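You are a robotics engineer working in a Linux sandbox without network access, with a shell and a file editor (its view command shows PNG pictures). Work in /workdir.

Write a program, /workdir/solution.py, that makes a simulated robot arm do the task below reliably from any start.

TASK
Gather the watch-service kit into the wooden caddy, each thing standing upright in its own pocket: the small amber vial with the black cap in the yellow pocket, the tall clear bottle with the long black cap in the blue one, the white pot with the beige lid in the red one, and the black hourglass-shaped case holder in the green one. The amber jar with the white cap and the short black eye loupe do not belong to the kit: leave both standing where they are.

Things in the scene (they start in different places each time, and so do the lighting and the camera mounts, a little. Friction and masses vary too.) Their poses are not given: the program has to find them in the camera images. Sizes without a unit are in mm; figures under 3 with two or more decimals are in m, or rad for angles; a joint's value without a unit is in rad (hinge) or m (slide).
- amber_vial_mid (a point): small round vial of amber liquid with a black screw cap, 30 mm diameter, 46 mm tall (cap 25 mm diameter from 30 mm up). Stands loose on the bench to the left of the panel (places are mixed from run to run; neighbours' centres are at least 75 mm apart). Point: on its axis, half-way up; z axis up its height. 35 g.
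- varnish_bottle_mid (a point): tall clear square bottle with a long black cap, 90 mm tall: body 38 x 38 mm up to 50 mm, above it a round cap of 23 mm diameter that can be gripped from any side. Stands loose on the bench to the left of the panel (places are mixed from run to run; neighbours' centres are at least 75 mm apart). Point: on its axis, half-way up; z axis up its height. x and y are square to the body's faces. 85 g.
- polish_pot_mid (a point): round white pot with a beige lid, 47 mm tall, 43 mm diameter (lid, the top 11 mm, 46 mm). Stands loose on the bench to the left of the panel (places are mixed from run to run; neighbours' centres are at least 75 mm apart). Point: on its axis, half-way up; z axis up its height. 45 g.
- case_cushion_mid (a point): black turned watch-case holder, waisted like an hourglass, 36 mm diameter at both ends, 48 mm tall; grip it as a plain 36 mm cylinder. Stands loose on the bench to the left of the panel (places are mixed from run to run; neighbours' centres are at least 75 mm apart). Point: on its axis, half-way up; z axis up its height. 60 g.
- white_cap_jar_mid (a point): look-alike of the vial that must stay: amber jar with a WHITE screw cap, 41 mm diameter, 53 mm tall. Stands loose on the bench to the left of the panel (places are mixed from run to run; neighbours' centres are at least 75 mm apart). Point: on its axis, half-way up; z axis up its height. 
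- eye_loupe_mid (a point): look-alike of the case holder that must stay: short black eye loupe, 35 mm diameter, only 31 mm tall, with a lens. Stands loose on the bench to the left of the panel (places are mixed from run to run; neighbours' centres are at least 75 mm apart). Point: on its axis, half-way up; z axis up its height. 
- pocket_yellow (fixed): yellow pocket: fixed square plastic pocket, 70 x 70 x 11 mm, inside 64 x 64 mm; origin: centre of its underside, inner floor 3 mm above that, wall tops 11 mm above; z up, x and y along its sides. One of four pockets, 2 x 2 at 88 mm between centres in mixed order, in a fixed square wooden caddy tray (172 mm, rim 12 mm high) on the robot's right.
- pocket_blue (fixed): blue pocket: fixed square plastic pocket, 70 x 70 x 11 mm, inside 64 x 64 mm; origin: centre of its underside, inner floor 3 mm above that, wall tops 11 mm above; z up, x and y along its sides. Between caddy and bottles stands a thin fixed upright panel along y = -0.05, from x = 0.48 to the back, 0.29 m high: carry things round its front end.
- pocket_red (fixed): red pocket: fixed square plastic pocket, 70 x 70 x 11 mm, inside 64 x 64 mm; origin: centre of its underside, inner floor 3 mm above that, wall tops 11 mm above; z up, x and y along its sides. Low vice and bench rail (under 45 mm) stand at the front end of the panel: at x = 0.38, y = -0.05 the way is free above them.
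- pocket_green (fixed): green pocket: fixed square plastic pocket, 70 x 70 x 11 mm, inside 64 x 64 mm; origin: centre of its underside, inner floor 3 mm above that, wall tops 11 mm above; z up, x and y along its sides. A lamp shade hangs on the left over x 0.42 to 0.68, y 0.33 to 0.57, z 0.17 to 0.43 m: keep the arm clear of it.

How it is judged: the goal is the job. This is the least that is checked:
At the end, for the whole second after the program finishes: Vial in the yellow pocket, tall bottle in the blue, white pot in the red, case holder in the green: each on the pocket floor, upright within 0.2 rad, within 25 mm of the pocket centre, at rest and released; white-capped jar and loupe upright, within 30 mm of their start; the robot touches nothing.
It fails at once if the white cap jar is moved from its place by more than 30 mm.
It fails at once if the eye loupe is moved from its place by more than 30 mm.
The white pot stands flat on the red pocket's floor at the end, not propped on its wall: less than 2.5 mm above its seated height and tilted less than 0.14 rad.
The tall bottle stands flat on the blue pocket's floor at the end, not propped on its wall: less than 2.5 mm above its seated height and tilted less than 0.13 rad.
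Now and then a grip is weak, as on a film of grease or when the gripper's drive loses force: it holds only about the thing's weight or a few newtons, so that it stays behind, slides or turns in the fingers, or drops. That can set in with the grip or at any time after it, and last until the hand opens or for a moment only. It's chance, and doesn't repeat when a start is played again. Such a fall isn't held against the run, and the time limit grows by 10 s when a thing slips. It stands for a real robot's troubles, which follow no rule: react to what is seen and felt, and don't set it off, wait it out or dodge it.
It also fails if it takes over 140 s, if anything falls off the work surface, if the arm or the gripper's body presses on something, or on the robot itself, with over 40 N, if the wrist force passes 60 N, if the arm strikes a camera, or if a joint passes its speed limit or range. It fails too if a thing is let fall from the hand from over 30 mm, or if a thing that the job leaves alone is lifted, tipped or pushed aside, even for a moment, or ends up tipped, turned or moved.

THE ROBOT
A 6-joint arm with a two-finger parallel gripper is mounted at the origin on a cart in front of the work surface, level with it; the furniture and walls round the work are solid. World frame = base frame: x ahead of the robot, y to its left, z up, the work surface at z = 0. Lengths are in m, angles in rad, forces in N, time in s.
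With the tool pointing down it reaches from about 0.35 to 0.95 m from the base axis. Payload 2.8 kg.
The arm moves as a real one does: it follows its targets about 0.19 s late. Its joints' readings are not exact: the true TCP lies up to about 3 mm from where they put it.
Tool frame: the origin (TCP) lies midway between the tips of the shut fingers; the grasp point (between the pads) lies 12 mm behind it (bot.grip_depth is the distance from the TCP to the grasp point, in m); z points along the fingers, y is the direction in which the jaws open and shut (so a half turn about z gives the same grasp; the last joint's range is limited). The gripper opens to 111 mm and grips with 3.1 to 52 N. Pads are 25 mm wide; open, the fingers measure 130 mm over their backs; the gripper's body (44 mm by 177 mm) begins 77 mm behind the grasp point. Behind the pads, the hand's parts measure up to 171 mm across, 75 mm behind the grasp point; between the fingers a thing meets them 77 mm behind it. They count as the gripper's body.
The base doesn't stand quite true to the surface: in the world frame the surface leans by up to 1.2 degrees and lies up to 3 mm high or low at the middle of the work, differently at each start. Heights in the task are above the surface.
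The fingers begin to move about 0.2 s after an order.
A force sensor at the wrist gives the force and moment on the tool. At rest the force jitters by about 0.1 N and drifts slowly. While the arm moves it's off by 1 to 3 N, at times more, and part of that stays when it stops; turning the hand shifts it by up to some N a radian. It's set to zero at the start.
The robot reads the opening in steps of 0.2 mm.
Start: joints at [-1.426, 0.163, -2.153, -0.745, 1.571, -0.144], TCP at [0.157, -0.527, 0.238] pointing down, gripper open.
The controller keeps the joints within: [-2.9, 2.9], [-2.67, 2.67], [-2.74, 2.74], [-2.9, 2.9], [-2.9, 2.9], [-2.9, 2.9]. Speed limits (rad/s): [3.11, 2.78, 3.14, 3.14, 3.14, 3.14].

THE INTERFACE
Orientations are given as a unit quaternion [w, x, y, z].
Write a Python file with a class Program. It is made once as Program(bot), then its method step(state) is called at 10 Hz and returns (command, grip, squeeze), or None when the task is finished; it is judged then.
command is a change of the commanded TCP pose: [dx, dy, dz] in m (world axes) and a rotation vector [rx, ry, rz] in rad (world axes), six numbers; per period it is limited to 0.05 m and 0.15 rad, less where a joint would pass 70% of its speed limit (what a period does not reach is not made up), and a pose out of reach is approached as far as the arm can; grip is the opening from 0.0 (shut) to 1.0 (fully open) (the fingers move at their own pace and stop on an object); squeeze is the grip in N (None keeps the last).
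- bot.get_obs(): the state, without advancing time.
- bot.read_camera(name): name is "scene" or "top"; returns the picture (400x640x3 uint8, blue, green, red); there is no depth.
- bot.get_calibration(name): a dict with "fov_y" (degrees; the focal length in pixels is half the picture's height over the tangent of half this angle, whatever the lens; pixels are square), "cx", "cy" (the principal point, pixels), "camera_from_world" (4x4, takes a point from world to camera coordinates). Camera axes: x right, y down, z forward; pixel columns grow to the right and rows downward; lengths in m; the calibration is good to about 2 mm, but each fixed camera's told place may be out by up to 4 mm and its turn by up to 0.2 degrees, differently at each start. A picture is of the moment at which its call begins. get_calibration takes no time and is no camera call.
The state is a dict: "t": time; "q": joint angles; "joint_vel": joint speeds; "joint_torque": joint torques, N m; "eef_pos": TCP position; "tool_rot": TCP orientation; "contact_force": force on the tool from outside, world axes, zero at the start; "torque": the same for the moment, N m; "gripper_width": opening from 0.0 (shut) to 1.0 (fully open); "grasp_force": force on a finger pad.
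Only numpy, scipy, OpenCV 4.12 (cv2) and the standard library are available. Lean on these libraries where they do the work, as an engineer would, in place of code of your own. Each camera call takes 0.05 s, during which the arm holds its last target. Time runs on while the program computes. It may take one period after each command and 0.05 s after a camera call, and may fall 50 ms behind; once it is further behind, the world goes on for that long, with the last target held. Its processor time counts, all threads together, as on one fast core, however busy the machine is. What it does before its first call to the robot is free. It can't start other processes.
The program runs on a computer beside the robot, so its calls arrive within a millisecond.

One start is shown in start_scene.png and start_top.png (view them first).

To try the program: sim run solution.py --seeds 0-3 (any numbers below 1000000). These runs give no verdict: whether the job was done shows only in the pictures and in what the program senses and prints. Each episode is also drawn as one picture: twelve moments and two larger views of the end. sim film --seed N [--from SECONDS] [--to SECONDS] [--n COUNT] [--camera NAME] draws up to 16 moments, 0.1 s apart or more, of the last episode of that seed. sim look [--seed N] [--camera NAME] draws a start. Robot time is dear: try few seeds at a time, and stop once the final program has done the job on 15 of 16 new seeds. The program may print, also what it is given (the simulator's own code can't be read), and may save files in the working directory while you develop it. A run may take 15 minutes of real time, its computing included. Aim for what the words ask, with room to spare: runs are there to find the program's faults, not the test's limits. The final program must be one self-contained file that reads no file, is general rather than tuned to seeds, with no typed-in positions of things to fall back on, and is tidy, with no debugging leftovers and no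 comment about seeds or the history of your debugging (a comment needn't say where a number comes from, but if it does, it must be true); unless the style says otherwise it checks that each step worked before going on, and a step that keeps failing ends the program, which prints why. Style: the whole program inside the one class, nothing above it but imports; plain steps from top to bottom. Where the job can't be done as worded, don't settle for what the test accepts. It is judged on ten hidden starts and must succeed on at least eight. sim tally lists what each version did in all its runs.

View /workdir/start_scene.png

View /workdir/start_top.png

```bash
cd /workdir; ls -la; sim --help; sim run --help; sim look --help; sim film --help; nproc; python3 -c "import cv2,scipy,numpy;print(cv2.__version__,scipy.__version__,numpy.__version__)"
```

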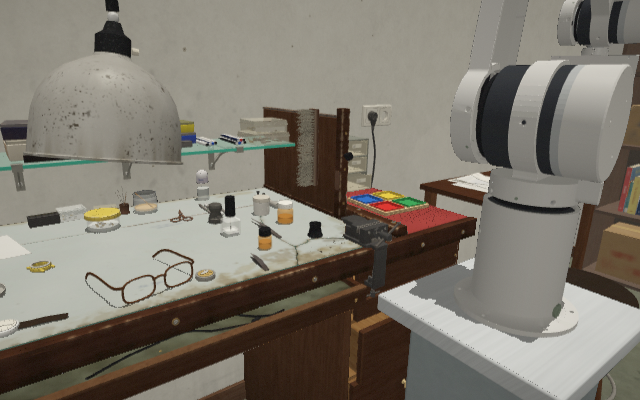

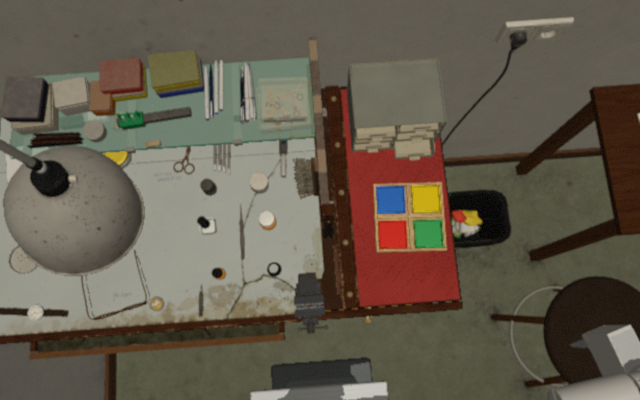

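```text
total 700
drwxr-xr-x  3 agent agent   4096 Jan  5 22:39 .
drwxr-xr-x 23 root  root    4096 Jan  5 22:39 ..
drwxr-xr-x  2 agent agent   4096 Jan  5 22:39 pics
-rw-r--r--  1 agent agent 345727 Jan  1  1970 start_scene.png
-rw-r--r--  1 agent agent 352926 Jan  1  1970 start_top.png
usage: sim [-h] {run,look,film,tally} ...

positional arguments:
  {run,look,film,tally}

options:
  -h, --help            show this help message and exit
usage: sim run [-h] [--seeds SEEDS] [--film] program

positional arguments:
  program

options:
  -h, --help     show this help message and exit
  --seeds SEEDS
  --film
usage: sim look [-h] [--seed SEED] [--camera CAMERA]

options:
  -h, --help       show this help message and exit
  --seed SEED
  --camera CAMERA
usage: sim film [-h] [--seed SEED] [--from START] [--to STOP] [--n N]
                [--camera CAMERA]

options:
  -h, --help       show this help message and exit
  --seed SEED
  --from START
  --to STOP
  --n N
  --camera CAMERA
4
4.12.0 1.16.1 2.3.5
```

```bash
cd /workdir; mkdir -p data; cat > cap.py <<'E'
import numpy as np, pickle, os, time
class Program:
    def __init__(s,bot):
        s.bot=bot
    def step(s,st):
        b=s.bot
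        d={n:([b.read_camera(n) for _ in range(4)],b.get_calibration(n)) for n in("scene","top")}
        d['st']=st
        name='data/c_%d.pkl'%int(time.time()*1000)
        pickle.dump(d,open(name,'wb'))
        print(name)
        print(st,d['top'][1],d['scene'][1],b.grip_depth,[a for a in dir(b) if a[0]!='_'])
        return None
E
time sim run cap.py --seeds 0-1; ls data pics
```

```text
seed 0: ran (1.7 s)
  peaks (forces smoothed over 0.04 s; joint_speed as a share of its limit): {'wrist_N': 0.03, 'joint_speed': 0.0}
  printed:
    data/c_1799214052650.pkl
    {'t': 0.0, 'q': array([-1.42642585,  0.16306114, -2.15377979, -0.74448081,  1.57079861,
           -0.14447482]), 'joint_vel': array([ 0.00149235, -0.0008173 , -0.00312978, -0.00098351, -0.00281945,
           -0.00036335]), 'joint_torque': array([-1.03413610e-01, -2.25691061e+01,  1.67691323e+01, -4.37612137e+00,
            2.87683449e-03,  1.66297091e-03]), 'eef_pos': array([ 0.15655929, -0.52679708,  0.23786807]), 'tool_rot': array([-5.53718983e-04,  8.01512556e-01, -5.97977433e-01, -5.52049233e-04]), 'contact_force': array([0., 0., 0.]), 'torque': array([-8.48443154e-05, -1.19378662e-03,  7.22133944e-04]), 'grasp_force': 0.0, 'gripper_width': 0.9998377793799567} {'fov_y': 40.06000947262872, 'cx': 323.3371746997357, 'cy': 206.79452745207985, 'camera_from_world': array([[-0.0028703 , -0.99994734, -0.00985255, -0.00873527],
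           [-0.97742315,  0.00488696, -0.21123471,  0.55082374],
           [ 0.21127174,  0.0090238 , -0.97738571,  1.25775504],
           [ 0.        ,  0.        ,  0.        ,  1.        ]])} {'fov_y': 51.63203640926747, 'cx': 322.51217165895804, 'cy': 198.30294376313276, 'camera_from_world': array([[-0.63636979, -0.77059857, -0.03480418,  0.29941776],
           [-0.16780167,  0.18232924, -0.96881301,  0.14924794],
           [ 0.75291174, -0.61068313, -0.24533655,  0.6554883 ],
           [ 0.        ,  0.        ,  0.        ,  1.        ]])} 0.0115 ['PlanningError', 'get_calibration', 'get_obs', 'grip_depth', 'read_camera']
seed 1: ran (1.7 s)
  peaks (forces smoothed over 0.04 s; joint_speed as a share of its limit): {'wrist_N': 0.02, 'joint_speed': 0.0}
  printed:
    data/c_1799214052464.pkl
    {'t': 0.0, 'q': array([-1.4264042 ,  0.16309708, -2.1538246 , -0.74451629,  1.57080239,
           -0.14438275]), 'joint_vel': array([-0.0006705 ,  0.00053367, -0.0027828 ,  0.00016857,  0.00364582,
            0.00255838]), 'joint_torque': array([ 3.82431501e-01, -2.28165999e+01,  2.23890065e+01, -4.36644746e+00,
            2.25330975e-02,  3.82042248e-03]), 'eef_pos': array([ 0.15656941, -0.52677874,  0.23783494]), 'tool_rot': array([-5.71031621e-04,  8.01491486e-01, -5.98005645e-01, -5.66749399e-04]), 'contact_force': array([0., 0., 0.]), 'torque': array([0.01383667, 0.00922391, 0.00521381]), 'grasp_force': 0.0, 'gripper_width': 0.9998377793799567} {'fov_y': 40.06000947262872, 'cx': 323.3371746997357, 'cy': 206.79452745207985, 'camera_from_world': array([[-0.01896821, -0.99980232,  0.00595974, -0.02015362],
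           [-0.9850609 ,  0.01766744, -0.17129766,  0.52272661],
           [ 0.17115851, -0.00911992, -0.9852013 ,  1.27305847],
           [ 0.        ,  0.        ,  0.        ,  1.        ]])} {'fov_y': 51.63203640926747, 'cx': 322.51217165895804, 'cy': 198.30294376313276, 'camera_from_world': array([[-0.61253586, -0.79041404,  0.00674289,  0.33444813],
           [-0.20609652,  0.1514686 , -0.96673755,  0.16429332],
           [ 0.76310159, -0.5935511 , -0.25568153,  0.6502694 ],
           [ 0.        ,  0.        ,  0.        ,  1.        ]])} 0.0115 ['PlanningError', 'get_calibration', 'get_obs', 'grip_depth', 'read_camera']
2 run
data:
c_1799214052464.pkl
c_1799214052650.pkl

pics:

real	0m8.565s
user	0m0.020s
sys	0m0.008s
```

```bash
cd /workdir; sed -i '/print(st,/d' cap.py; mv data/c_1799214052650.pkl data/s0.pkl; mv data/c_1799214052464.pkl data/s1.pkl; sim run cap.py --seeds 2-23 > o.txt; python3 - <<'E'
import re,os
t=open('o.txt').read()
for s,f in re.findall(r'seed (\d+):.*?(data/c_\d+.pkl)',t,re.S): os.rename(f,'data/s%s.pkl'%s)
E
ls data pics; cat > view.py <<'E'
import pickle,cv2,numpy as np,sys
def sheet(seeds,name):
    rows=[]
    for s in seeds:
        d=pickle.load(open(f'data/s{s}.pkl','rb'))
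        a=d['top'][0][0][130:330,140:480]; b=d['scene'][0][0][140:300,160:432]
        rows.append(np.hstack([cv2.resize(a,None,fx=2.6,fy=2.6,interpolation=cv2.INTER_CUBIC),cv2.resize(b,None,fx=3.25,fy=3.25,interpolation=cv2.INTER_CUBIC)]))
    cv2.imwrite(name,np.vstack(rows))
sheet([0,1,2],'a.png');sheet([3,4,5],'b.png')
E
python3 view.py
```

View /workdir/a.png

View /workdir/b.png

```text
data:
s0.pkl
s1.pkl
s10.pkl
s11.pkl
s12.pkl
s13.pkl
s14.pkl
s15.pkl
s16.pkl
s17.pkl
s18.pkl
s19.pkl
s2.pkl
s20.pkl
s21.pkl
s22.pkl
s23.pkl
s3.pkl
s4.pkl
s5.pkl
s6.pkl
s7.pkl
s8.pkl
s9.pkl

pics:
```

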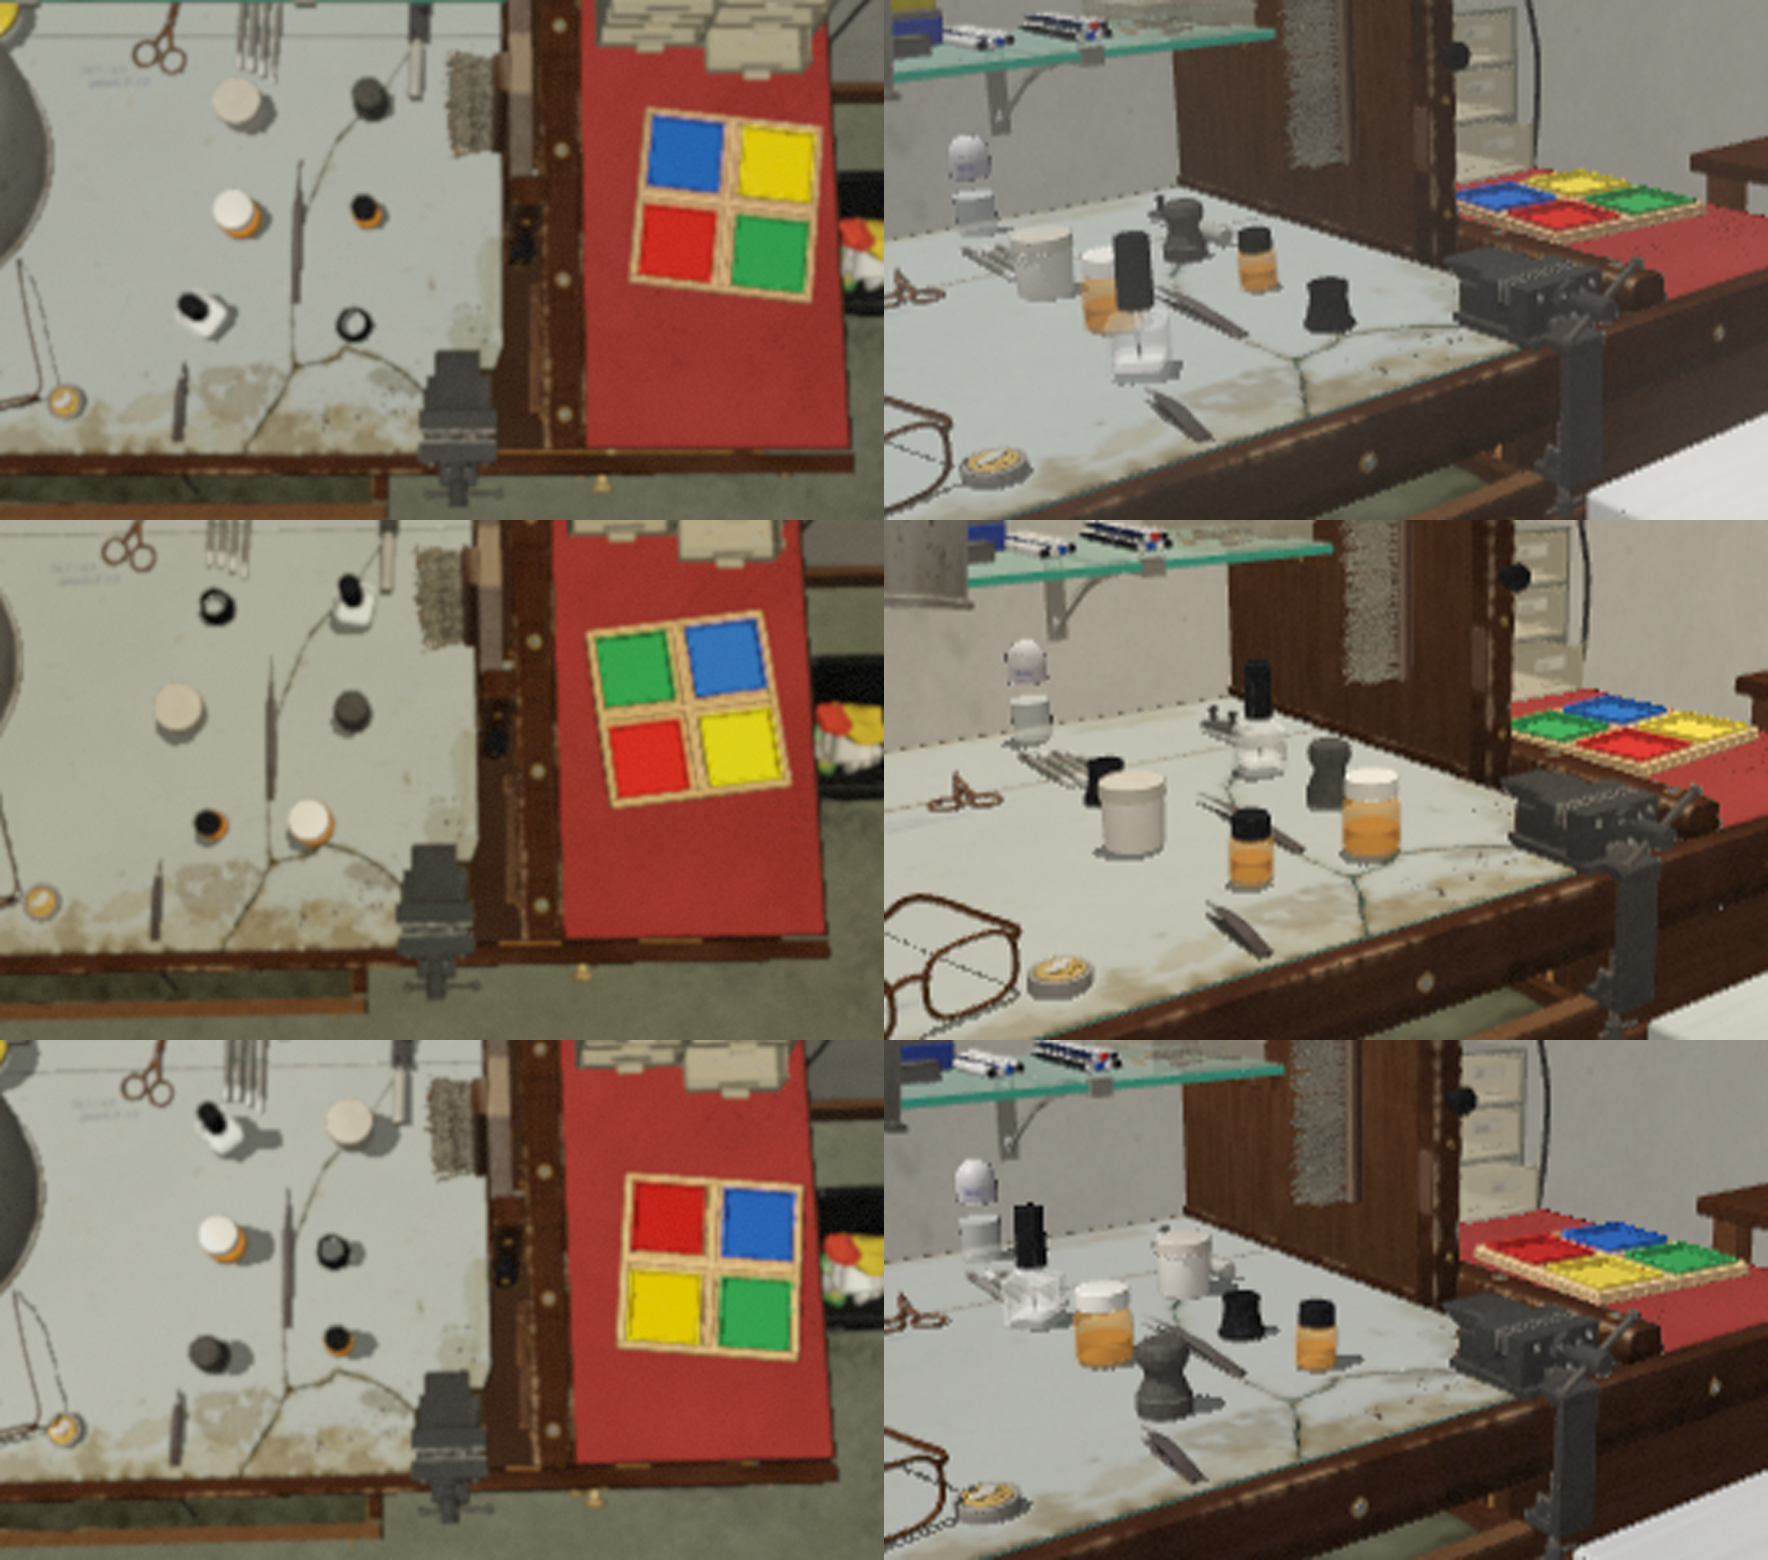

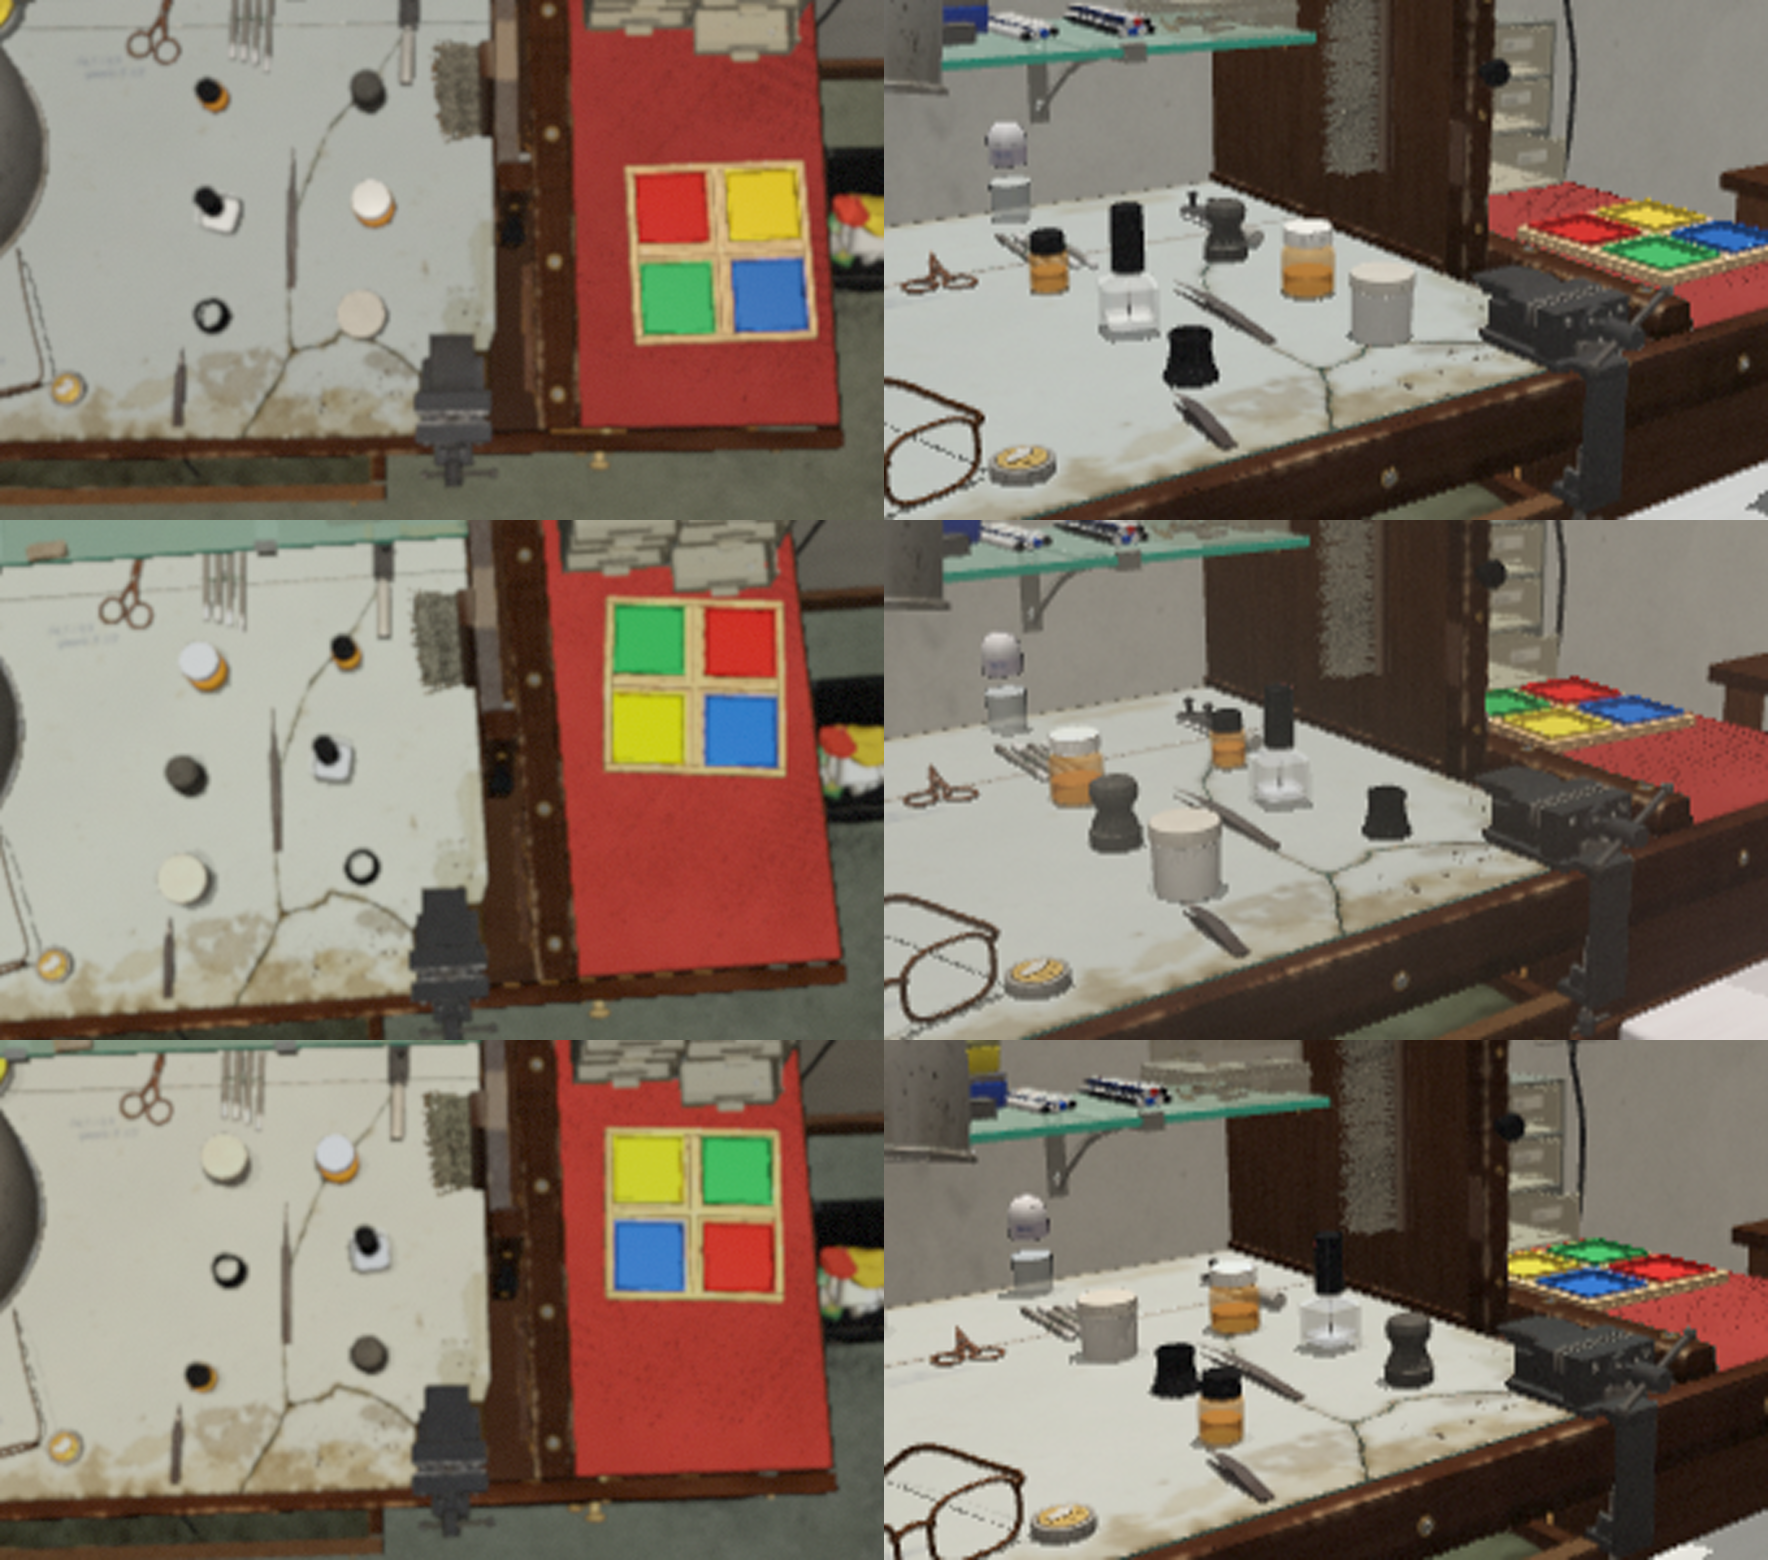

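```bash
cd /workdir; cat > util.py <<'E'
import pickle,cv2,numpy as np
def load(s): return pickle.load(open(f'data/s{s}.pkl','rb'))
def proj(c,P):
    P=np.asarray(P,float);T=c['camera_from_world'];p=P@T[:3,:3].T+T[:3,3];f=200/np.tan(np.radians(c['fov_y'])/2)
    return p[...,:2]/p[...,2:]*f+[c['cx'],c['cy']]
def ray(c,u):
    T=c['camera_from_world'];f=200/np.tan(np.radians(c['fov_y'])/2)
    d=T[:3,:3].T@np.array([(u[0]-c['cx'])/f,(u[1]-c['cy'])/f,1]);return -T[:3,:3].T@T[:3,3],d/np.linalg.norm(d)
def rect(img,c,z,x0,x1,y0,y1,r=.001):
    X,Y=np.meshgrid(np.arange(x1,x0,-r),np.arange(y1,y0,-r),indexing='ij')
    uv=proj(c,np.stack([X,Y,0*X+z],-1)).astype('f4')
    return cv2.remap(img,uv[...,0],uv[...,1],cv2.INTER_CUBIC)
E
python3 - <<'E'
from util import *
ims=[]
for s in range(24):
    d=load(s); im=np.mean(d['top'][0],0).astype('u1')
    ims.append(rect(im,d['top'][1],0,.25,.9,-.45,.5,.001/1.5))
    if s<8: print(ray(d['top'][1],(0,0))[0],ray(d['scene'][1],(0,0))[0],np.std(np.array(d['top'][0],float),0).mean(),np.std(np.array(d['scene'][0],float),0).mean())
m=np.min(ims,0).astype('u1'); a=np.median(ims,0).astype('u1')
for I in(m,a):
  for x in np.arange(.3,.9,.1):
    r=int((.9-x)*1500);cv2.line(I,(0,r),(2000,r),(255,255,0));cv2.putText(I,'%.1f'%x,(0,r),0,.6,(0,255,255))
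  for y in np.arange(-.4,.5,.1):
    r=int((.5-y)*1500);cv2.line(I,(r,0),(r,2000),(255,255,0));cv2.putText(I,'%.1f'%y,(r,20),0,.6,(0,255,255))
cv2.imwrite('a.png',np.vstack([m,a]))
d=load(2);cv2.imwrite('b.png',np.vstack([cv2.resize(np.mean(d[k][0],0).astype('u1'),None,fx=2.5,fy=2.5,interpolation=cv2.INTER_CUBIC) for k in('scene','top')]))
E
```

View /workdir/a.png

View /workdir/b.png

```text
[ 0.27263471 -0.02277639  1.34557883] [-0.27794037  0.60381428  0.31582958] 0.8999835766582088 0.6360903006067613
[ 0.29664048 -0.01777469  1.34388081] [-0.25749986  0.62543534  0.32283525] 0.9411628940292006 0.6695128429112625
[ 0.25413164 -0.04476151  1.36470836] [-0.28319309  0.60095461  0.32164984] 0.9153393470988479 0.6903431672904798
[ 0.24746221 -0.03418144  1.3538222 ] [-0.27936669  0.61480388  0.30563076] 0.9178239202178426 0.7030807906262456
[ 0.29194161 -0.01601935  1.34323468] [-0.26250715  0.62920469  0.34040936] 0.9441449671308204 0.6909716037168195
[ 0.25050022 -0.04368007  1.36583356] [-0.27198472  0.62830708  0.31866037] 0.9717121129040633 0.7641081647216778
[ 0.27817681 -0.04418653  1.37239265] [-0.25593206  0.63229377  0.34754078] 0.9733553615408332 0.6153626163739024
[ 0.26372459 -0.03095222  1.33496122] [-0.29431683  0.60732801  0.30797558] 1.0352523948860062 0.6572406377275035
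```

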